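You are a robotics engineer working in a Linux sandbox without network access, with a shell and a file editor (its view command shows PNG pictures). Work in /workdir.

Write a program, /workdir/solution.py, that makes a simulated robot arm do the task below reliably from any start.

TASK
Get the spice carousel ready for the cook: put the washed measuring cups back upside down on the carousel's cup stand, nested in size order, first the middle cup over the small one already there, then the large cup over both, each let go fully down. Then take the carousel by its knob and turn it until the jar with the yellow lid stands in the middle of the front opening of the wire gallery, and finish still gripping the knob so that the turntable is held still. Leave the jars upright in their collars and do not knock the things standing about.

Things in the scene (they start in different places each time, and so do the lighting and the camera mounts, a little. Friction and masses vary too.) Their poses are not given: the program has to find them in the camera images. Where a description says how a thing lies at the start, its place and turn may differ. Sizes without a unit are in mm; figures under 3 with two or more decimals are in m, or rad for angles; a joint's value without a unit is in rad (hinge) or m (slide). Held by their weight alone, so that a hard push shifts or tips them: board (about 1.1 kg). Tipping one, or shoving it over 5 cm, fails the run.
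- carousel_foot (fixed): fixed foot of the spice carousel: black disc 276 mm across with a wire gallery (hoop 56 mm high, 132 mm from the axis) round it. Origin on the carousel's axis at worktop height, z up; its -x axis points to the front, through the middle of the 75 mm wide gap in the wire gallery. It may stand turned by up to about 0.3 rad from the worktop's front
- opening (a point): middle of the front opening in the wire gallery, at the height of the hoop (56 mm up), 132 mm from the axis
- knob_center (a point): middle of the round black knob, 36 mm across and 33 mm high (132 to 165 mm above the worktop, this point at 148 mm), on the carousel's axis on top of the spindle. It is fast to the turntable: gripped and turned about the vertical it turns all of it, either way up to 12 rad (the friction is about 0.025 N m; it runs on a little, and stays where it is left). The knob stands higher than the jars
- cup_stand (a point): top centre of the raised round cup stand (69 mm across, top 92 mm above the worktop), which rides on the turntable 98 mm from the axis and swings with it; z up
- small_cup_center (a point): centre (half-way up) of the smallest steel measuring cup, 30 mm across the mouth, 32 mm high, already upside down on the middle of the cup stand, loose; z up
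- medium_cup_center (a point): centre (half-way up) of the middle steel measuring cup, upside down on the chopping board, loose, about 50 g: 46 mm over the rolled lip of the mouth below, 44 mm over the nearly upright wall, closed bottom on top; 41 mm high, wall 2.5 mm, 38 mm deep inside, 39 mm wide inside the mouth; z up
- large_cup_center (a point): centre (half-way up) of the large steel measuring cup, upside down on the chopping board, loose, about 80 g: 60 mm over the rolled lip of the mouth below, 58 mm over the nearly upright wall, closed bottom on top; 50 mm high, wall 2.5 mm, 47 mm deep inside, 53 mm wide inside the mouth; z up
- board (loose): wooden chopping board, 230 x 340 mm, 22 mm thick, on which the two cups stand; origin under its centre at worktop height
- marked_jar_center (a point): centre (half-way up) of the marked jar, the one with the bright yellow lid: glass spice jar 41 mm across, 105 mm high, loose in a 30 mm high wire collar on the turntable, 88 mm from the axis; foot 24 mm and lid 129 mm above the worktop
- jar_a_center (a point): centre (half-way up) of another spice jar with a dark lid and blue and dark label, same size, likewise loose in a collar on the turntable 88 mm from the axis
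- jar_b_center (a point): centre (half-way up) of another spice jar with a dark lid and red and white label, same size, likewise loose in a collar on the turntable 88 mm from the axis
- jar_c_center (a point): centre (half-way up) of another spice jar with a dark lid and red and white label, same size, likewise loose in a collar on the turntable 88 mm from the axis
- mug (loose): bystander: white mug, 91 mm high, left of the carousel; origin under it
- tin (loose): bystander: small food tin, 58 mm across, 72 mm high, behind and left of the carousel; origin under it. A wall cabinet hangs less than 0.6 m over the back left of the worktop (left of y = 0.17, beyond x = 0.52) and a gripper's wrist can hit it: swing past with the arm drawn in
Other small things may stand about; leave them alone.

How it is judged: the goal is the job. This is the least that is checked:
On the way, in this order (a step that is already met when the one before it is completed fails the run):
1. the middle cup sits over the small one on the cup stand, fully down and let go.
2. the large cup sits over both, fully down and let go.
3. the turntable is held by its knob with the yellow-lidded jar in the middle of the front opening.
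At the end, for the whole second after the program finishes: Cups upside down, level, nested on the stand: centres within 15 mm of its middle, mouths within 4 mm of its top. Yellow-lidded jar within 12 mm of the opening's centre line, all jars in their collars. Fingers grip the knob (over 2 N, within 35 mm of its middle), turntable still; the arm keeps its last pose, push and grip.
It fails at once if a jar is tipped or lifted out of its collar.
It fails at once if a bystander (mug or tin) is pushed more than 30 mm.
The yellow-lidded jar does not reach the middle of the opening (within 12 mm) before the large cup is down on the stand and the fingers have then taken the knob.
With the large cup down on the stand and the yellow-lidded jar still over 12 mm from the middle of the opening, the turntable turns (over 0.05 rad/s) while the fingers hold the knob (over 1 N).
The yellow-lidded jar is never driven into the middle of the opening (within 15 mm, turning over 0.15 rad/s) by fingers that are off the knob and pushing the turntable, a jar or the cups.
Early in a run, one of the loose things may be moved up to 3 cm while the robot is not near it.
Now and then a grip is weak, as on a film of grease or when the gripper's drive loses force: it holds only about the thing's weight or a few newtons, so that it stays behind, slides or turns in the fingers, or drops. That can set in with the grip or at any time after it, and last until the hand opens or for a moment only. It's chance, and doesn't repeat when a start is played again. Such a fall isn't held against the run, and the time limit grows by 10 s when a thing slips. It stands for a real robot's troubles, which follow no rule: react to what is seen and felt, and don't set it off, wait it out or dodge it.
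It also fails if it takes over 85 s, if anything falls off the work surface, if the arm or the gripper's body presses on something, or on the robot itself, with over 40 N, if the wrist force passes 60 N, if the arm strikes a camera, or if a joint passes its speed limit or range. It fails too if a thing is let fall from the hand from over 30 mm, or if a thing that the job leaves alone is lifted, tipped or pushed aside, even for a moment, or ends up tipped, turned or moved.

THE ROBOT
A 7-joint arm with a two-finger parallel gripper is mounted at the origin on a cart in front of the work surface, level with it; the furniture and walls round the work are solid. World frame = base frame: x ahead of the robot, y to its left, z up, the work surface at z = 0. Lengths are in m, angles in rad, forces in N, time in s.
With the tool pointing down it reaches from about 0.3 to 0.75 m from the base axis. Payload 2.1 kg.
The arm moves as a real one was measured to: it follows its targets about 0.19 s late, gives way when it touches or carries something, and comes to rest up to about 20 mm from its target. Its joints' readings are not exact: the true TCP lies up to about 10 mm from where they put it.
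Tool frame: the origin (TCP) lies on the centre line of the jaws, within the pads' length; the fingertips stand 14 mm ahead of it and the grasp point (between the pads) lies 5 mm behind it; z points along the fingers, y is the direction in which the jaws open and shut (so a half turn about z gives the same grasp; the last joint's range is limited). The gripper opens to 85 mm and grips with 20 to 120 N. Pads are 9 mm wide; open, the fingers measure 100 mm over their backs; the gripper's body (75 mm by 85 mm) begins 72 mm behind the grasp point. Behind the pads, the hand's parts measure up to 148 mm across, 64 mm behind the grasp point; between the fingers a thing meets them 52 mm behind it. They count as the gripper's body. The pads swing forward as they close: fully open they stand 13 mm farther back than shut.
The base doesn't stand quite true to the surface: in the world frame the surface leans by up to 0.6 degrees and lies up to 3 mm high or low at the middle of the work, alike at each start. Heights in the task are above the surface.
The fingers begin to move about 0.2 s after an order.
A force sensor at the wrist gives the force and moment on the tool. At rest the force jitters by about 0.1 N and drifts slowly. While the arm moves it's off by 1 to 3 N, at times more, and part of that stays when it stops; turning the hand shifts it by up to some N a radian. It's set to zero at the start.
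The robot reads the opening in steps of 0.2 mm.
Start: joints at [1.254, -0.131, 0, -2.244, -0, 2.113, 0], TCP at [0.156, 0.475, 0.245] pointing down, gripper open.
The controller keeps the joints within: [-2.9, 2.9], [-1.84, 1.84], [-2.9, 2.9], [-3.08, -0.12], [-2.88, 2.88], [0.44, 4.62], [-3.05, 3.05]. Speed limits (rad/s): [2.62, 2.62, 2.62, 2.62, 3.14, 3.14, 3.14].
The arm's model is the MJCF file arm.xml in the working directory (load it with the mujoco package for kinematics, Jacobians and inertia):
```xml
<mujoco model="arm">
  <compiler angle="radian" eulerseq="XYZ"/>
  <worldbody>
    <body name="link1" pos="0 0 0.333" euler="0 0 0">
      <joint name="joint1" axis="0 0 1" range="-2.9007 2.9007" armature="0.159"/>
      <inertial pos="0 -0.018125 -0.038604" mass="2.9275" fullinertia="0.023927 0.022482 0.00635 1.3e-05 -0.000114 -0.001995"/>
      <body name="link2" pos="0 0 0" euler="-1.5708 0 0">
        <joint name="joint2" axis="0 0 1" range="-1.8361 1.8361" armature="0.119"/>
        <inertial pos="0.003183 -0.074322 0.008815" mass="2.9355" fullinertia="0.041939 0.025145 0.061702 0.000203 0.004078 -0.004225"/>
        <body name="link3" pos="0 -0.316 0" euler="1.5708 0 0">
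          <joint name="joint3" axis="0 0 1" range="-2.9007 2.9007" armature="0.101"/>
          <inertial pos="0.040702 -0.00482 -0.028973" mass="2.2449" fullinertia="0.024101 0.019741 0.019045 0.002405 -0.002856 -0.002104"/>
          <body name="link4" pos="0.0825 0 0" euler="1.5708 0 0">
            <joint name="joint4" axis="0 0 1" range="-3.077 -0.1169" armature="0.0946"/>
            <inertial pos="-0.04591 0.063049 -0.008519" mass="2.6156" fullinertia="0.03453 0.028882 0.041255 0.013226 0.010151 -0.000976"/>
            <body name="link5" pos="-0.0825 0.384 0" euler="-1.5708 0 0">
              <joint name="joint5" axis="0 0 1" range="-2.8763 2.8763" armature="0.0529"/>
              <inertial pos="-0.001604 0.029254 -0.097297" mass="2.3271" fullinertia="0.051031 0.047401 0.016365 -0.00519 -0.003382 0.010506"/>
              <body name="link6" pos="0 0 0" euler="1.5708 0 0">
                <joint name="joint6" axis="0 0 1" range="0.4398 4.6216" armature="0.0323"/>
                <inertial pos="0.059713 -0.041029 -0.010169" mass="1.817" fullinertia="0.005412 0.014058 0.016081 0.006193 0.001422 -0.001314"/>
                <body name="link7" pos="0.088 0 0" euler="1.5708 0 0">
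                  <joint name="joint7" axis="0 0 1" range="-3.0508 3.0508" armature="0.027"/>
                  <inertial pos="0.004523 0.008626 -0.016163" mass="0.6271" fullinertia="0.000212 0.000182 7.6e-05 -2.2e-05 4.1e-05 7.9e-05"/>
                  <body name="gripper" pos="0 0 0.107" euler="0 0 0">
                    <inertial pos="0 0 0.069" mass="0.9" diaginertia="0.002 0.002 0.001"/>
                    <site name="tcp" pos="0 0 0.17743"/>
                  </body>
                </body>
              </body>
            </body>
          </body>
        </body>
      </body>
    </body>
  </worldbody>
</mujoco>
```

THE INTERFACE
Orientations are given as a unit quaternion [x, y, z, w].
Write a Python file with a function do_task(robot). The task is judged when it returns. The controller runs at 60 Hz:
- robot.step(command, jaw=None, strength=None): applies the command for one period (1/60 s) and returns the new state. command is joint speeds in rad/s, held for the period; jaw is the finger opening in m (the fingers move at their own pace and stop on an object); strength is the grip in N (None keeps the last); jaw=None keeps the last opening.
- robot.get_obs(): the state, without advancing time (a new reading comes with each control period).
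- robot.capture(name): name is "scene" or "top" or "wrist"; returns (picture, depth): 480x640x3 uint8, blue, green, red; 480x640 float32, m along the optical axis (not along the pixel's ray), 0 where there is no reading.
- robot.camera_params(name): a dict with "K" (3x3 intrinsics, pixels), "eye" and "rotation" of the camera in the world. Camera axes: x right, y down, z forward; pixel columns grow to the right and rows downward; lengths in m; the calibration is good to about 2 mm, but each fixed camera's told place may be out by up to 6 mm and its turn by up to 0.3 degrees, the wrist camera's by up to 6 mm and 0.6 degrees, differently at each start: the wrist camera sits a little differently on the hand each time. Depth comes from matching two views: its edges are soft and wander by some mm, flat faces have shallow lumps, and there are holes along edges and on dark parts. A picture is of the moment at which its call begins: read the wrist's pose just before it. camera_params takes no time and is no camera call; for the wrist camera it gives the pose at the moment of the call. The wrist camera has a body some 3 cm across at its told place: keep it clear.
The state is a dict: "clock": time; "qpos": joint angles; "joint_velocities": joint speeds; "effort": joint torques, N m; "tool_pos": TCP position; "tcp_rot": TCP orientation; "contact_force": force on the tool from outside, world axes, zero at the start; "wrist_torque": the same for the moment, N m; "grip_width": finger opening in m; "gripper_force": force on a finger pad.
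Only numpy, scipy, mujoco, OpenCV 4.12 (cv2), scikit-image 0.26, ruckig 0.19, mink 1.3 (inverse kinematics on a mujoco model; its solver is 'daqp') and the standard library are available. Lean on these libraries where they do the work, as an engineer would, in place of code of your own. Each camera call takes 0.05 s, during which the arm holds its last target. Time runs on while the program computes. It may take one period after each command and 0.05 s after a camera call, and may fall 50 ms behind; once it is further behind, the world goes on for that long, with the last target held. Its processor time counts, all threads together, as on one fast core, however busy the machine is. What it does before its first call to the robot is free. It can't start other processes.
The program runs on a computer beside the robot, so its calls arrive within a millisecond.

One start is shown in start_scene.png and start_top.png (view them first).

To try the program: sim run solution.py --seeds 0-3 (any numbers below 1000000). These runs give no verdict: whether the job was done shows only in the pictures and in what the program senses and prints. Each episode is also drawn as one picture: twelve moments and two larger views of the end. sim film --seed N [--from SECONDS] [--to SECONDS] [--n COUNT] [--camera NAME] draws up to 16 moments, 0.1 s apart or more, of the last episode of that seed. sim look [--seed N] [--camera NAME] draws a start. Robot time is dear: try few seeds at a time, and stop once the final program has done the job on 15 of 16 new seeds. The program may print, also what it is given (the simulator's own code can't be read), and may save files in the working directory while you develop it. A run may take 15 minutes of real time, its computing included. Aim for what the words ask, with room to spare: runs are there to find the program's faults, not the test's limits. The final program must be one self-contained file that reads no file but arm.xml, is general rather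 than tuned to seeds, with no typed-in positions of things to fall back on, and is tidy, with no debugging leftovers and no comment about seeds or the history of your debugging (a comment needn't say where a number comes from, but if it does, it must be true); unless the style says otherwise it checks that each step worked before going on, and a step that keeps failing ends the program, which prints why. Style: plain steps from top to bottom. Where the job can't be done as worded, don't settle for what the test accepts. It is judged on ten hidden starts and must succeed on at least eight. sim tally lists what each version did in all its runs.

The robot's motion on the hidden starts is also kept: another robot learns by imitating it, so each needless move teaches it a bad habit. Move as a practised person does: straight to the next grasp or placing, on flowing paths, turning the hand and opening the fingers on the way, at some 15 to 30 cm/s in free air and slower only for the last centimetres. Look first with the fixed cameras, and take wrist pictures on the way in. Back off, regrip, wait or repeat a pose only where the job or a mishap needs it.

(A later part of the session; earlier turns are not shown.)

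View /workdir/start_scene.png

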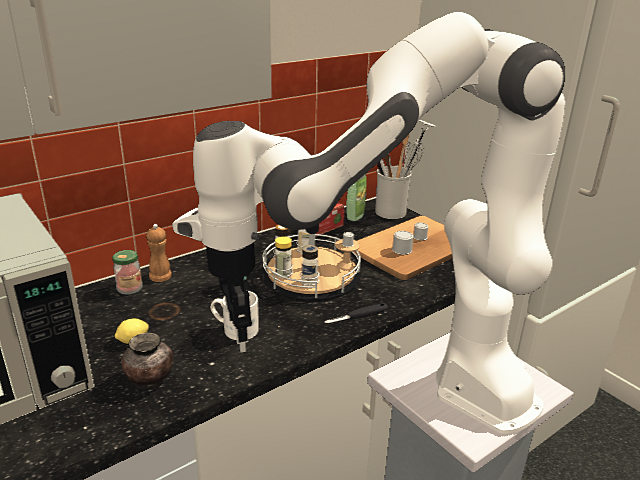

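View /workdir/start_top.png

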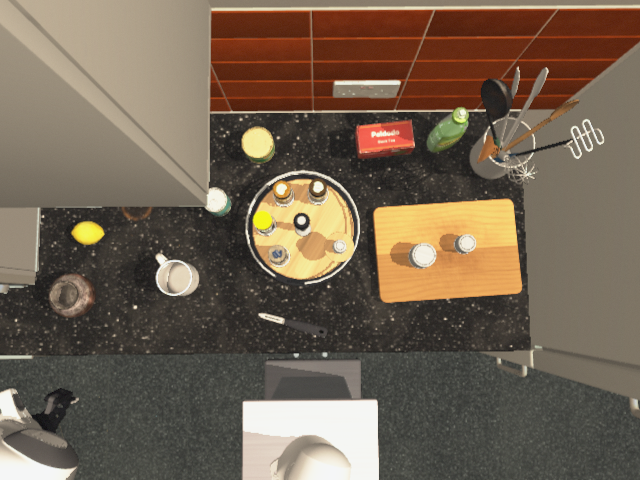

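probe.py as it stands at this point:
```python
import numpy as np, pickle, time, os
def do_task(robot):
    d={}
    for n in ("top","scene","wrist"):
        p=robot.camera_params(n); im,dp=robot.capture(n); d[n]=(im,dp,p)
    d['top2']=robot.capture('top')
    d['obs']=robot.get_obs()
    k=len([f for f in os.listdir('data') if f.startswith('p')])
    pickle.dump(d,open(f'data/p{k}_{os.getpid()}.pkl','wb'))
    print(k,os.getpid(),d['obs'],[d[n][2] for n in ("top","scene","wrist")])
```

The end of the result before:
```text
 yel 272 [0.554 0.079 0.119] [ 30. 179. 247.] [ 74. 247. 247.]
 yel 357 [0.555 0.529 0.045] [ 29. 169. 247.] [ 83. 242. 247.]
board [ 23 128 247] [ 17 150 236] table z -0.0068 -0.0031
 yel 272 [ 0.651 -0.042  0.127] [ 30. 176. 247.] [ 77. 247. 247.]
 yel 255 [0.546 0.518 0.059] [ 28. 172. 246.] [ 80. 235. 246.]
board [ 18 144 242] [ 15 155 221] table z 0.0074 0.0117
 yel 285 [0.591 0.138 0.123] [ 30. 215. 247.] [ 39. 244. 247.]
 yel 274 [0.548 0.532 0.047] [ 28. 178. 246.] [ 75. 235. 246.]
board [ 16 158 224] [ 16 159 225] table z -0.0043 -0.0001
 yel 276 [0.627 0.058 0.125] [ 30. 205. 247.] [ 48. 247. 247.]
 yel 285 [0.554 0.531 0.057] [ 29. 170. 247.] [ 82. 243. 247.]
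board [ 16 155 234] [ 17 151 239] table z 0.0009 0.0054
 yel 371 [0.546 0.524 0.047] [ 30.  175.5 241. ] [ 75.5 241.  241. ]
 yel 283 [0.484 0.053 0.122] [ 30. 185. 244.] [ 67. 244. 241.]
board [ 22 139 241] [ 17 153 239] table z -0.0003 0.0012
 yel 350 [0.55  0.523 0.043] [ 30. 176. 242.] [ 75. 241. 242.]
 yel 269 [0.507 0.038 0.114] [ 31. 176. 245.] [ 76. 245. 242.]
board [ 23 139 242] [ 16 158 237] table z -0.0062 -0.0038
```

```bash
cd /workdir; cat > base.py <<'E'
import cv2
import mink
import mujoco
import numpy as np
from scipy.optimize import least_squares
from scipy.spatial.transform import Rotation

cv2.setNumThreads(1)
DT = 1 / 60
BOARD_TOP=0.022
HOOP_Z, HOOP_R, GAP = 0.056, 0.132, 0.075
LID_Z, JAR_R = 0.129, 0.088
STAND_Z, STAND_R = 0.092, 0.098

class Failure(Exception):
    pass

def wrap(a):
    return (a + np.pi) % (2 * np.pi) - np.pi

def heading(v):
    return np.arctan2(v[1], v[0])

def circle(centre, radius, angles, z):
    x = centre[0] + radius * np.cos(angles)
    y = centre[1] + radius * np.sin(angles)
    return np.stack(np.broadcast_arrays(x, y, z), -1)

class Picture:
    def __init__(self, image, depth, p):
        self.image, self.depth = image, depth
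        self.K, self.eye = p["K"], np.array(p["eye"])
        self.R = Rotation.from_quat(p["rotation"]).as_matrix()
    def project(self, points):
        c = (points - self.eye) @ self.R
        return c[..., :2] / c[..., 2:] * self.K[0, 0] + self.K[:2, 2]
    def rays(self, px):
        xy = (px - self.K[:2, 2]) / self.K[0, 0]
        return np.concatenate([xy, np.ones_like(xy[..., :1])], -1) @ self.R.T
    def on_plane(self, px, z):
        ray = self.rays(np.asarray(px, float))
        return self.eye + ray * (z - self.eye[2]) / ray[..., 2:]
    def heights(self):
        a = self.R[2] / [self.K[0, 0], self.K[1, 1], 1]
        slope = (np.arange(640) - self.K[0, 2]) * a[0] + (np.arange(480)[:, None] - self.K[1, 2]) * a[1] + a[2]
        return np.where(self.depth > 0, self.eye[2] + slope * self.depth, np.nan).astype(np.float32)

def sample(channel, px):
    flat = px.reshape(-1, px.shape[-2], 2).astype(np.float32)
    out = cv2.remap(channel, flat, None, cv2.INTER_LINEAR, borderMode=cv2.BORDER_REPLICATE)
    return out.reshape(px.shape[:-1] + channel.shape[2:])

def blobs(mask, least):
    n, labels, stats, centres = cv2.connectedComponentsWithStats(mask.astype(np.uint8))
    return [(stats[i, 4], centres[i], labels == i) for i in range(1, n) if stats[i, 4] >= least]

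def survey(top):
    hsv = cv2.cvtColor(top.image, cv2.COLOR_BGR2HSV)
    h = top.heights()
    h -= np.median(h[np.abs(h) < 0.018])
    yellow = cv2.inRange(hsv, (26, 140, 120), (36, 255, 255)) > 0
    lids = [b for b in blobs(yellow, 100) if abs(np.nanmedian(h[b[2]]) - LID_Z) < 0.025]
    lid = top.on_plane(max(lids, key=lambda b: b[0])[1], LID_Z)[:2]
    grey = top.image.min(2).astype(np.float32)
    ang = np.linspace(0, 2 * np.pi, 48, endpoint=False)
    cand = circle(lid, JAR_R + np.arange(-.006, .007, .002)[:, None], np.arange(0, 2 * np.pi, .025), 0).reshape(-1, 3)
    ring = [sample(grey, top.project(cand[:, None] + circle((0, 0), HOOP_R + d, ang, HOOP_Z))) for d in (-.006, 0, .006)]
    axis = cand[np.argmax(np.clip(ring[1] - np.maximum(ring[0], ring[2]), 0, 60).mean(1)), :2]
    ang = np.linspace(0, 2 * np.pi, 180, endpoint=False)
    dr = np.arange(-.005, .0051, .0005)
    prof = sample(grey, top.project(circle(axis, HOOP_R + dr, ang[:, None], HOOP_Z)))
    w = np.clip(prof - np.maximum(prof[:, :1], prof[:, -1:]) - 20, 0, None)
    ok = w.max(1) > 20
    off = (w @ dr)[ok] / w.sum(1)[ok]
    A = np.c_[np.cos(ang), np.sin(ang), np.ones_like(ang)][ok]
    fit = least_squares(lambda x: A @ x - off, np.zeros(3), loss="soft_l1", f_scale=5e-4).x
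    axis = axis + fit[:2]
    ang = np.pi + np.arange(-.9, .9, .005)
    prof = sample(grey, top.project(circle(axis, HOOP_R + fit[2] + np.array([-.001, 0, .001]), ang[:, None], HOOP_Z))).max(1)
    half = np.arcsin(GAP / 2 / HOOP_R)
    fronts = np.pi + np.arange(-.45, .45, .0025)
    u = np.abs(ang - fronts[:, None]) - half
    score = (np.clip(u / .03, -1, 1) * (np.abs(u) < .15)) @ prof
    front = fronts[np.argmax(score)]
    ang = np.arange(0, 2 * np.pi, .02)
    cand = circle(axis, STAND_R, ang, STAND_Z)
    rim = sample(h, top.project(cand[:, None] + circle((0, 0), .024, np.arange(0, 6.28, .2), 0)))
    stand = cand[np.argmin(np.fmin(np.abs(rim - STAND_Z - .005), .04).mean(1)), :2]
    steel = (hsv[..., 1] < 60) & (hsv[..., 2] > 110)
    wood = cv2.inRange(hsv, (8, 90, 70), (30, 255, 255)).astype(np.float32) / 255
    cups = []
    for area, c, m in blobs(steel & (h > .04) & (h < .095), 100):
        z = np.nanmedian(h[m]); p = top.on_plane(c, z)
        around = top.project(circle(p, .047, np.arange(0, 6.28, .2), BOARD_TOP))
        if sample(wood, around).mean() > .6 and abs(np.nanmedian(sample(h, around)) - BOARD_TOP) < .012:
            cups.append((area, p))
    cups.sort(key=lambda c: c[0])
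    return dict(axis=axis, lid=lid, front=front, stand=stand, cups=cups, fit=fit, n=ok.sum())

def down(yaw):
    c, s = np.cos(yaw), np.sin(yaw)
    return np.array([[c, s, 0], [s, -c, 0], [0, 0, -1.0]])
E
cat > v4.py <<'E'
from base import *
import pickle,glob,time
rows=[]
for f in sorted(glob.glob('data/p*.pkl')):
    d=pickle.load(open(f,'rb'));t=Picture(*d['top']);t0=time.time();s=survey(t)
    print(round(time.time()-t0,3),s,np.linalg.norm(s['lid']-s['axis']),np.degrees(wrap(heading(s['lid']-s['axis'])-heading(s['stand']-s['axis']))))
    im=cv2.resize(t.image,None,fx=3,fy=3,interpolation=cv2.INTER_CUBIC)
    half=np.arcsin(GAP/2/HOOP_R)
    for p in [np.r_[s['axis'],.165],np.r_[s['lid'],LID_Z],np.r_[s['stand'],.124],*circle(s['axis'],HOOP_R,s['front']+np.array([-half,0,half]),HOOP_Z),*[c[1] for c in s['cups']]]:
        cv2.circle(im,tuple((t.project(p)*3+1).round().astype(int)),2,(0,0,255),-1)
    rows.append(im[480:960,640:1600])
cv2.imwrite('a.png',np.hstack([np.vstack(rows[:3]),np.vstack(rows[3:6])]))
E
python v4.py
```

View /workdir/a.png

```text
0.046 {'axis': array([ 0.56361123, -0.0080162 ]), 'lid': array([0.55325292, 0.07914602]), 'front': np.float64(2.849092653589793), 'stand': array([ 0.52613633, -0.09856802]), 'cups': [(np.int32(255), array([ 0.45248815, -0.25980979,  0.05421777])), (np.int32(560), array([ 0.43670042, -0.36861438,  0.06651682]))], 'fit': array([ 0.00046947,  0.0002804 , -0.00044608]), 'n': np.int64(155)} 0.08777554848486487 -150.74055451567222
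0.036 {'axis': array([ 0.56719538, -0.01845254]), 'lid': array([ 0.65240544, -0.04075151]), 'front': np.float64(3.1940926535897933), 'stand': array([ 0.52972048, -0.10900436]), 'cups': [(np.int32(261), array([ 0.46594037, -0.29732265,  0.0579761 ])), (np.int32(420), array([ 0.45107874, -0.40269497,  0.06729864]))], 'fit': array([-0.00031874, -0.00088428, -0.00013794]), 'n': np.int64(157)} 0.08807950481616865 97.81713565323567
0.029 {'axis': array([0.55175664, 0.06293313]), 'lid': array([0.59327451, 0.14097685]), 'front': np.float64(3.4140926535897935), 'stand': array([ 0.55054255, -0.03505935]), 'cups': [(np.int32(255), array([ 0.50710296, -0.36362016,  0.05715647])), (np.int32(435), array([ 0.49020719, -0.27079571,  0.06455295]))], 'fit': array([-0.00030567, -0.00029056, -0.00076895]), 'n': np.int64(158)} 0.08839997607224406 152.6976544519325
0.037 {'axis': array([ 0.56839151, -0.00620861]), 'lid': array([0.62855778, 0.05816305]), 'front': np.float64(3.0040926535897934), 'stand': array([ 0.54582183, -0.10157427]), 'cups': [(np.int32(275), array([ 0.50151531, -0.39039656,  0.05623716])), (np.int32(501), array([ 0.46169487, -0.2760195 ,  0.06626662]))], 'fit': array([ 0.00061103, -0.0007311 , -0.00030504]), 'n': np.int64(156)} 0.08811180436587034 150.2489333068626
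0.027 {'axis': array([ 0.54513574, -0.01201361]), 'lid': array([0.4842941 , 0.05177548]), 'front': np.float64(2.889092653589793), 'stand': array([ 0.48409578, -0.08868252]), 'cups': [(np.int32(229), array([ 0.48228459, -0.28772039,  0.05599792])), (np.int32(457), array([ 0.4722376 , -0.38273332,  0.06592154]))], 'fit': array([ 5.02129346e-05, -1.62023434e-04, -1.04982281e-03]), 'n': np.int64(157)} 0.08815186869110087 -97.82970817381816
0.034 {'axis': array([ 0.57181196, -0.02342092]), 'lid': array([0.50812267, 0.03852868]), 'front': np.float64(3.0090926535897933), 'stand': array([ 0.51077199, -0.10008984]), 'cups': [(np.int32(254), array([ 0.47824378, -0.40808555,  0.05650092])), (np.int32(422), array([ 0.47464531, -0.29113517,  0.0672783 ]))], 'fit': array([ 0.00132634,  0.00013795, -0.00095777]), 'n': np.int64(158)} 0.08884861826350546 -95.6816415428125
```

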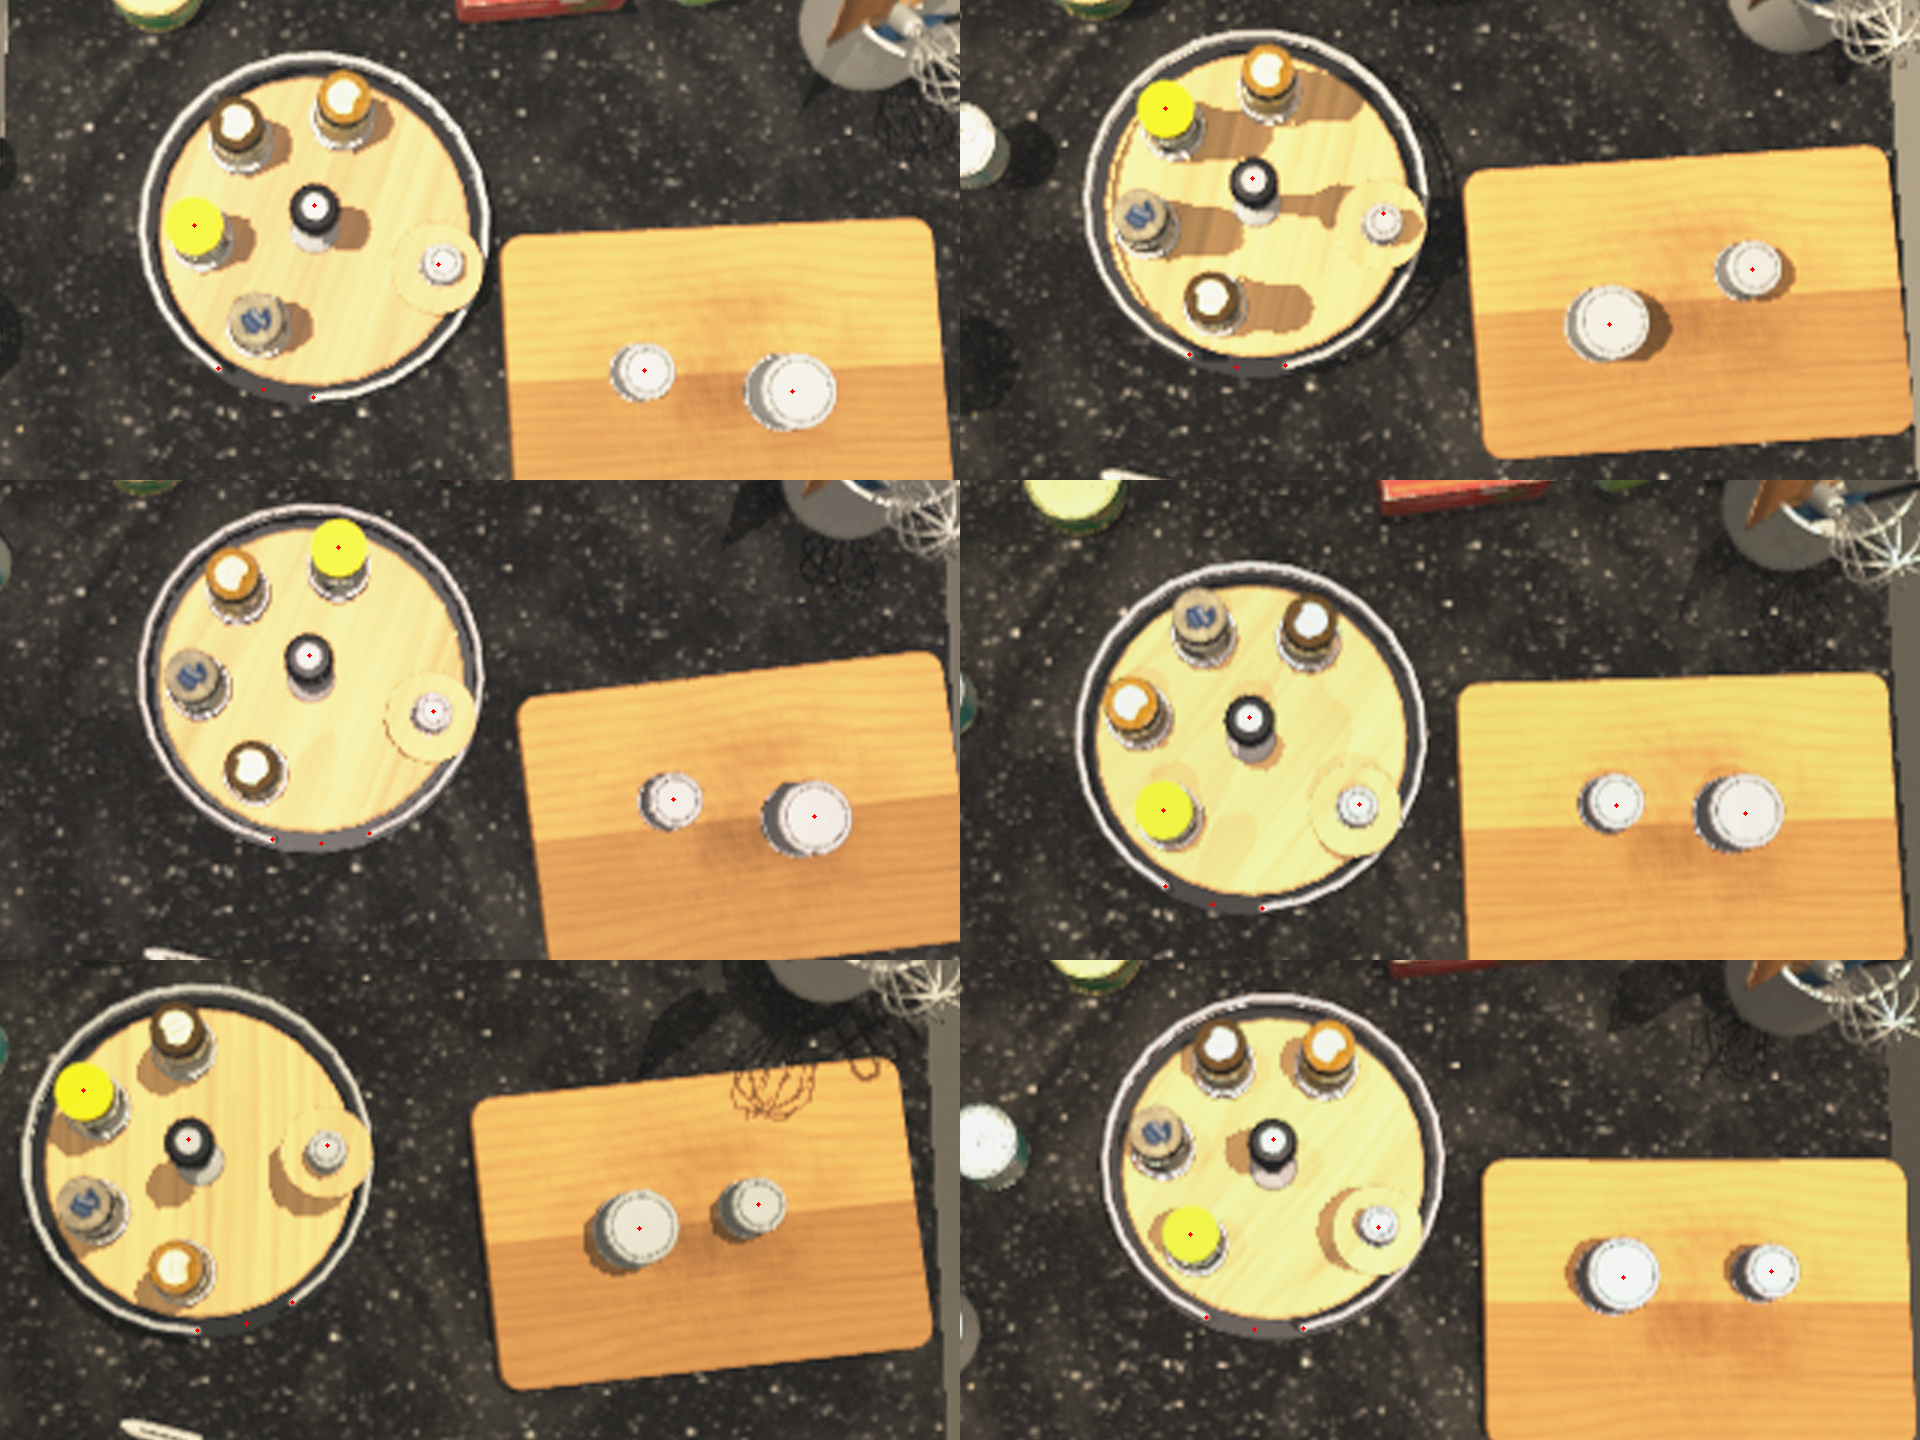

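```bash
cd /workdir; cat > arm0.py <<'E'
class Arm:
    def __init__(self, robot):
        self.robot = robot
        model = mujoco.MjModel.from_xml_path("arm.xml")
        self.config = mink.Configuration(model)
        self.task = mink.FrameTask("tcp", "site", 1.0, 0.5)
        self.posture = mink.PostureTask(model, np.array([0,0,.02,0,0,0,0])+1e-4)
        self.limits = [mink.ConfigurationLimit(model)]
        self.obs = robot.get_obs()
        q0=np.array([1.254, -0.131, 0, -2.244, -0, 2.113, 0])
        self.sent = q0.copy()
        self.config.update(q0); self.posture.set_target(q0)
        T=self.config.get_transform_frame_to_world("tcp","site")
        self.base=np.r_[T.translation(),heading(T.rotation().as_matrix()[:,0])]
        self.goal=self.base.copy(); self.strokes=[]; self.t=0; self.jaw=None; self.log=[]; self.pics=[]
    def go(self, goal, T):
        goal=np.array(goal,float); self.strokes.append((self.t,T,goal-self.goal)); self.goal=goal
    def step(self):
        self.t+=DT
        ref=self.base.copy()
        for t0,T,d in self.strokes:
            u=min(1,(self.t-t0)/T); ref+=d*u**3*(10-15*u+6*u*u)
        self.task.set_target(mink.SE3.from_rotation_and_translation(mink.SO3.from_matrix(down(ref[3])),ref[:3]))
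        v=mink.solve_ik(self.config,[self.task,self.posture],DT,"daqp",1e-6,limits=self.limits)
        self.config.integrate_inplace(v,DT)
        cmd=(self.config.q-self.sent)/DT
        self.sent=self.sent+cmd*DT
        self.obs=self.robot.step(cmd,self.jaw,40)
        self.log.append((ref,self.sent.copy(),self.obs))
    def run(self,T):
        for _ in range(round(T/DT)): self.step()
    def snap(self,tag,cam='wrist'):
        o=self.robot.get_obs();p=self.robot.camera_params(cam);im,dp=self.robot.capture(cam)
        self.pics.append((tag,im,dp,p,o))
def do_task(robot):
    import pickle,os
    p=robot.camera_params('top'); s=survey(Picture(*robot.capture('top'),p))
    a=Arm(robot); Y=-np.pi/2
    m=s['cups'][0][1]; l=s['cups'][1][1]; st=s['stand']; ax=s['axis']
    a.go([m[0],m[1],.245,Y],3.6); a.run(2.2); a.snap('in0');a.go([m[0],m[1],.13,Y],1.6); a.run(.6); a.snap('in1'); a.run(.5);a.snap('in2');a.run(1.5); a.snap('m13')
    a.go([m[0],m[1],.085,Y],.8);a.run(1.5);a.snap('m85')
    a.go([m[0]+.003,m[1],.085,Y],.3);a.run(1)
    a.go([m[0]+.003,m[1]+.003,.085,Y],.3);a.run(1)
    a.go([l[0],l[1],.13,Y],1);a.run(1.5);a.snap('l13')
    a.go([l[0],l[1],.2,Y],.8);a.run(.4)
    a.go([st[0],st[1]-.05,.2,Y],1.5);a.run(2);a.snap('s-50')
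    a.go([st[0],st[1],.18,Y],.8);a.run(1.5);a.snap('s0')
    a.go([st[0],st[1],.22,Y],.6);a.run(.5)
    y=heading(s['lid']-ax)-np.pi
    y=np.clip(y,-2.6,0)
    a.go([ax[0],ax[1],.22,y],1.2);a.run(1.7);a.snap('k22')
    a.go([ax[0],ax[1],.185,y],.6);a.run(1.2);a.snap('k185')
    a.go([ax[0],ax[1],.185,0],2.5);a.run(3.2);a.snap('kend');a.snap('scene','scene');a.snap('top','top')
    pickle.dump((s,a.log,a.pics),open(f'data/h{int(ax[1]*1e4)}.pkl','wb'))
E
cat base.py arm0.py > probe.py; sim run probe.py --seeds 0-1; ls data pics
cat > v5.py <<'E'
from base import *
import pickle,glob
np.set_printoptions(precision=1,suppress=True,linewidth=200)
for k,f in enumerate(sorted(glob.glob('data/h*.pkl'))):
    s,log,pics=pickle.load(open(f,'rb'))
    for ref,q,o in log[::20]:
        Rm=Rotation.from_quat(o['tcp_rot'])
        if k==0:print('%.2f'%o['clock'],ref[:3]*1e3,(o['tool_pos']-ref[:3])*1e3,(o['qpos']-q)*1e3,(Rm*Rotation.from_matrix(down(ref[3])).inv()).as_rotvec()*1e3,o['contact_force'])
    ims=[p[1] for p in pics[1:]]
    cv2.imwrite('ab'[k]+'.png',np.vstack([np.hstack(ims[i:i+3]) for i in range(0,12,3)]))
E
python v5.py
```

View /workdir/a.png

```text
seed 0: ran (22.3 s)
  peaks (forces smoothed over 0.04 s; joint_speed as a share of its limit): {'wrist_N': 1.7, 'joint_speed': 0.48}
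seed 1: ran (22.36 s, 0.06 s of it while the program computed)
  peaks (forces smoothed over 0.04 s; joint_speed as a share of its limit): {'wrist_N': 1.75, 'joint_speed': 0.54}
seed 0 drawn, picture: /workdir/pics/film_8_0.png
seed 1 drawn, picture: /workdir/pics/film_8_1.png
2 run
data:
h-80.pkl
h629.pkl
p0_924.pkl
p1_930.pkl
p2_927.pkl
p3_928.pkl
p4_970.pkl
p5_973.pkl

pics:
film_8_0.png
film_8_1.png
0.07 [155.8 475.1 245.2] [-0.9 -2.8 -4.8] [-0.   4.4  0.  -5.6  0.  -0.8 -0. ] [-10.3   3.4   0. ] [ 0.1  0.1 -0. ]
0.40 [158.1 469.3 245.2] [-3.2  2.9 -4.9] [  8.1  18.5   0.    9.8   0.   -2.3 -14.2] [-10.4   3.5  22.2] [-0.2  0.1  0.3]
0.73 [170.7 438.1 245.1] [-8.4 24.  -9.4] [ 33.8  85.2   0.   70.6   0.   -7.1 -59.4] [-20.1   8.1  93.2] [-1.  -0.3 -0.2]
1.07 [197.5 371.8 245.1] [-12.9  47.9  -9.9] [ 74.8 149.8  -0.9 123.8   0.   -1.6 -97.9] [-24.2  13.5 171.7] [ 1.1  2.4 -0.1]
1.40 [237.4 272.9 245.1] [-15.6  66.3  -8.5] [ 141.3  182.    -5.5  129.4    0.    25.2 -104.7] [-19.6  19.3 241. ] [ 3.7  1.2 -1.1]
1.73 [286.1 152.2 245.1] [-18.9  73.   -6.5] [219.5 129.3 -12.   75.5   0.1  26.2 -75. ] [ -9.   27.1 284.5] [ 7.5 -2.5 -0. ]
2.07 [337.3  25.5 245.1] [-24.   70.2  -4.9] [229.3 -24.  -13.6 -25.9   0.1  -9.8 -73.7] [  6.8  13.  292.4] [ 7.2 -9.3 -0.6]
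2.45 [384.  -90.1 244.2] [-35.   51.4  -2.9] [ 129.1 -146.6  -13.6 -118.7    0.   -30.1 -112.5] [  8.1   0.5 230.4] [  4.7 -10.6  -0.6]
2.78 [ 420.3 -180.1  225.9] [-34.5  51.5  12.4] [  94.3 -178.1  -13.7 -134.     0.   -40.2 -121.8] [  3.5  -5.8 203.6] [  5.7 -13.9  -2. ]
3.17 [ 442.7 -235.6  185.3] [-23.8  29.2  18.6] [  44.1 -118.9  -13.7  -79.     0.   -50.9  -86.9] [  7.5   8.4 117.5] [  0.3 -15.3  -0.8]
3.55 [ 451.6 -257.6  146. ] [-15.   11.6  10. ] [ 19.  -56.6 -13.7 -37.8   0.  -36.1 -37.7] [ 8.8 15.  43. ] [  0.9 -17.   -1.6]
3.88 [ 452.5 -259.8  130.4] [-10.5   5.8  -0.4] [ 13.7 -16.9 -13.7 -18.1   0.  -21.8 -17.5] [10.7 20.3 17.6] [  0.2 -15.5  -0.4]
4.22 [ 452.5 -259.8  130. ] [-9.6  5.3 -5.8] [ 13.7  -3.8 -13.7 -17.1   0.  -10.2 -14.2] [10.8 20.9 14.3] [ -0.1 -15.5   0.2]
4.55 [ 452.5 -259.8  130. ] [-9.   4.9 -5.3] [ 13.7  -3.8 -13.7 -15.8   0.  -10.2 -14. ] [10.1 19.8 14.1] [ -0.3 -15.2   0. ]
4.88 [ 452.5 -259.8  130. ] [-9.   4.9 -5.3] [ 13.7  -3.8 -13.7 -15.8   0.  -10.2 -14. ] [10.1 19.8 14.1] [ -0.4 -15.3  -0.1]
5.27 [ 452.5 -259.8  124.3] [-9.   4.9  0.4] [ 13.7 -14.2 -13.7 -12.2   0.  -24.3 -14. ] [10.1 19.8 14.1] [ -0.2 -15.5   0. ]
5.60 [ 452.5 -259.8   93.1] [-6.4  3.3 18.2] [ 13.7 -44.  -13.6   2.4  -0.  -65.2 -13.9] [ 8.1 17.1 14. ] [ -0.5 -15.3   0.9]
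5.93 [ 452.5 -259.8   85. ] [-6.2  3.  -3.4] [ 13.7   3.7 -13.6   1.2  -0.  -23.1 -13.9] [10.7 23.4 14.2] [  0.5 -15.    0.1]
6.27 [ 452.5 -259.8   85. ] [-5.9  2.8 -5.8] [ 13.7   9.4 -13.6   1.2  -0.  -16.9 -13.8] [10.4 23.  14.1] [ -0.4 -15.5  -0.1]
6.65 [ 452.6 -259.8   85. ] [-6.   2.8 -5.8] [ 13.6   9.2 -13.7   0.9  -0.  -16.7 -13.9] [10.3 22.9 14.1] [ -0.4 -15.3  -0.2]
6.98 [ 455.5 -259.8   85. ] [-8.4  3.2 -5.8] [ 10.9   3.2 -12.6  -8.   -0.  -13.2 -15.3] [10.1 22.2 13.8] [ -0.3 -15.2   0.2]
7.32 [ 455.5 -259.8   85. ] [-8.2  3.6 -5.8] [ 10.9   3.2 -11.8  -8.   -0.  -13.  -14.5] [10.2 22.  13.7] [ -0.4 -15.3  -0. ]
7.65 [ 455.5 -259.7   85. ] [-8.2  3.5 -5.8] [ 10.7   3.3 -11.8  -7.8  -0.  -13.  -14.6] [10.2 22.  13.7] [ -0.4 -15.4   0.1]
7.98 [ 455.5 -256.8   85. ] [-7.6  1.6 -5.8] [  5.9   6.7  -9.6  -2.8  -0.  -14.7 -16.8] [10.5 21.8 13.2] [ -0.6 -15.5  -0.1]
8.32 [ 455.5 -256.8   85. ] [-7.2  2.3 -5.8] [  5.9   6.7  -8.2  -2.8  -0.  -14.7 -15.3] [10.7 21.7 13.1] [ -0.3 -15.2  -0. ]
8.65 [ 455.5 -256.9   85.1] [-7.2  2.4 -5.8] [  6.1   6.7  -8.2  -2.9  -0.  -14.5 -15.1] [10.7 21.7 13.1] [ -0.2 -15.5  -0.1]
8.98 [ 450.1 -289.1   98. ] [ -1.9  30.5 -17.5] [ 56.5   4.   -8.2 -46.4  -0.   29.8  42.3] [ 9.  18.6  6.1] [ -0.6 -14.9   0.5]
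9.32 [ 439.4 -352.8  123.6] [  1.2  39.5 -20.7] [ 67.1 -20.8  -8.2 -95.3  -0.   75.4  72.9] [ -1.8   0.2 -13.8] [ -0.3 -15.7  -0.8]
9.65 [ 436.7 -368.6  130. ] [-6.4  5.6 -4.2] [  9.  -18.6  -8.2 -41.4  -0.   29.   18.6] [ -5.3  -3.7 -17.7] [ -0.1 -17.    0.8]
9.98 [ 436.7 -368.6  130. ] [-4.7  4.  -6.3] [  6.3  -6.4  -5.9 -28.7  -0.   23.7  14.8] [ -1.9  -0.2 -14.3] [ -0.9 -15.1  -0.2]
10.37 [ 436.7 -368.6  138.9] [ -4.4   3.9 -15.1] [  6.3   8.7  -5.8 -33.1  -0.   42.9  14.8] [ -1.7  -0.  -14.2] [ -0.7 -15.6  -0.1]
10.70 [ 437.5 -366.7  187.4] [ -1.7  -1.  -44.2] [  2.9  64.9  -5.8 -34.9   0.   93.   11.4] [  3.5   6.  -14.2] [  1.  -16.4   0.8]
11.03 [ 454. -326.  200.] [-12.2 -33.2 -11.5] [-59.1  44.2  -0.7  26.9   0.   16.6 -61. ] [0.4 0.6 1.1] [ -0.6 -17.2   1.3]
11.37 [ 488.8 -240.4  200. ] [-15.2 -54.   -9.9] [-103.7   56.7    4.5   48.7    0.    -3.5 -113.5] [ 6.6  9.5 14.2] [ -0.7 -16.7  -0.5]
11.70 [ 518.4 -167.7  200. ] [ -9.  -33.2 -10. ] [-71.8  32.8   8.9  18.4   0.   -3.4 -82.2] [ 7.4 16.2 19.2] [ -0.8 -16.1   0.9]
12.03 [ 526.1 -148.6  200. ] [-0.2 -2.4 -9.4] [-13.5  25.1   9.   10.    0.   -2.  -22.1] [ 5.5 16.1 17.6] [ -0.3 -15.4  -0.6]
12.37 [ 526.1 -148.6  200. ] [ 0.6  0.5 -9.4] [ -7.7  25.    8.8  10.    0.   -2.  -13.6] [ 5.4 16.1 14.7] [ -0.2 -15.3  -0. ]
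12.75 [ 526.1 -146.1  199. ] [ 0.6 -1.9 -8.5] [-12.   25.7   8.8  13.5   0.   -4.9 -17.7] [ 5.4 16.1 14.4] [ -0.4 -15.4   0.1]
13.08 [ 526.1 -114.1  186.2] [ -0.8 -23.7   0.2] [-52.   30.3   8.8  45.7   0.  -40.7 -55. ] [ 7.2 24.3 11.8] [  0.9 -16.    0.5]
13.42 [526.1 -98.6 180. ] [-0.8 -3.3 -7.1] [-15.2  30.1   8.8  26.1   0.  -26.6 -21.7] [ 6.8 29.9 15.2] [  0.2 -14.    0. ]
13.75 [526.1 -98.6 180. ] [-1.1  0.7 -9.2] [ -7.8  30.1   8.6  19.8   0.  -20.  -13.6] [ 6.4 29.6 14.4] [ -0.5 -15.3   0.1]
14.08 [526.1 -98.6 180. ] [-1.   0.7 -9.2] [ -7.8  30.1   8.6  19.8   0.  -19.8 -13.6] [ 6.4 29.5 14.3] [ -0.3 -15.3   0.2]
14.47 [526.1 -98.6 202.1] [ -0.4   0.6 -29.1] [ -7.8  55.7   8.6  -5.    0.   34.7 -13.6] [ 5.6 25.4 14.3] [ -0.  -15.4  -0.1]
14.80 [526.7 -97.1 220. ] [  0.3  -1.2 -17.8] [-10.7  26.8   8.6 -14.6   0.   35.5 -14.5] [ 1.3  5.7 12.4] [ -0.4 -15.4   1.4]
15.13 [538.2 -69.4 220. ] [-10.6 -22.2  -9.3] [-52.3  -9.    8.6 -36.4   0.   26.2 -30.6] [  0.3   1.1 -13.1] [ -1.8 -15.6  -0.1]
15.47 [556.5 -25.2 220. ] [-16.6 -24.1  -6.7] [-54.5 -37.5   8.6 -66.4   0.   32.4 -27.8] [ -0.1  -3.5 -18.1] [  0.2 -15.2   0.1]
15.80 [563.6  -8.1 220. ] [-9.  -4.7 -7.5] [-17.4 -19.3   8.6 -45.9   0.   29.5 -14.1] [ 0.4 -2.9  5.3] [  1.  -14.1   0.2]
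16.13 [563.6  -8.  220. ] [-5.2 -0.6 -8.2] [ -9.8  -6.7   8.6 -31.2   0.   25.6 -12.7] [ 0.6 -1.  11.5] [  0.6 -15.1   0. ]
16.52 [563.6  -8.  218.1] [-5.1 -0.6 -6. ] [ -9.8  -8.6   8.6 -27.9   0.   20.2 -12.7] [ 0.6 -1.  11.5] [  0.4 -15.1   0.3]
16.85 [563.6  -8.  188.6] [-6.7 -0.5 14.6] [ -9.8 -27.6   8.6   7.5   0.  -48.4 -12.7] [ 1.  13.4 11.5] [  1.  -15.6   1. ]
17.18 [563.6  -8.  185. ] [-5.9 -0.5 -6. ] [ -9.8   9.7   8.6   2.6   0.  -19.6 -12.7] [ 1.7 26.8 11.4] [  0.3 -15.   -0.4]
17.52 [563.6  -8.  185. ] [-5.5 -0.5 -6.7] [ -9.8  11.4   8.6   2.6   0.  -17.2 -12.7] [ 1.7 26.  11.4] [  0.5 -15.1   0.1]
17.90 [563.6  -8.  185. ] [-5.5 -0.5 -6.7] [ -9.8  11.4   8.6   2.6   0.  -17.1  -0.3] [ 1.5 25.9 -1. ] [  0.4 -15.1   0.1]
18.23 [563.6  -8.  185. ] [-5.5 -0.5 -6.7] [ -9.8  11.4   8.6   2.6   0.  -17.1  87.6] [  0.4  26.  -88.9] [  0.3 -15.9  -0.3]
18.57 [563.6  -8.  185. ] [-5.5 -0.5 -6.7] [ -9.8  11.4   8.6   2.5   0.  -17.1 171.5] [  -0.7   26.  -172.8] [  1.3 -14.1   0.7]
18.90 [563.6  -8.  185. ] [-5.4 -0.5 -6.7] [ -9.8  11.4   8.6   2.5   0.  -17.1 220.6] [  -1.3   25.9 -221.9] [  4.1 -13.   -0.1]
19.23 [563.6  -8.  185. ] [-5.4 -0.5 -6.7] [ -9.8  11.4   8.6   2.6   0.  -16.9 214.5] [  -1.2   25.8 -215.8] [  4.1 -10.7   0.3]
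19.57 [563.6  -8.  185. ] [-5.3 -0.5 -6.7] [ -9.8  11.4   8.6   2.5   0.  -16.7 155.9] [  -0.5   25.6 -157.2] [ 6.5 -9.3 -0.2]
19.90 [563.6  -8.  185. ] [-5.3 -0.5 -6.7] [ -9.8  11.4   8.6   2.6   0.  -16.5  73.4] [  0.6  25.4 -74.7] [ 5.2 -7.7 -0.1]
20.23 [563.6  -8.  185. ] [-5.3 -0.5 -6.7] [ -9.8  11.4   8.6   2.6   0.  -16.5  21.1] [  1.2  25.3 -22.4] [ 6.1 -6.9 -0.2]
20.57 [563.6  -8.  185. ] [-5.3 -0.5 -6.7] [ -9.8  11.4   8.6   2.5   0.  -16.5  15. ] [  1.3  25.3 -16.3] [ 6.3 -6.8 -0.2]
```

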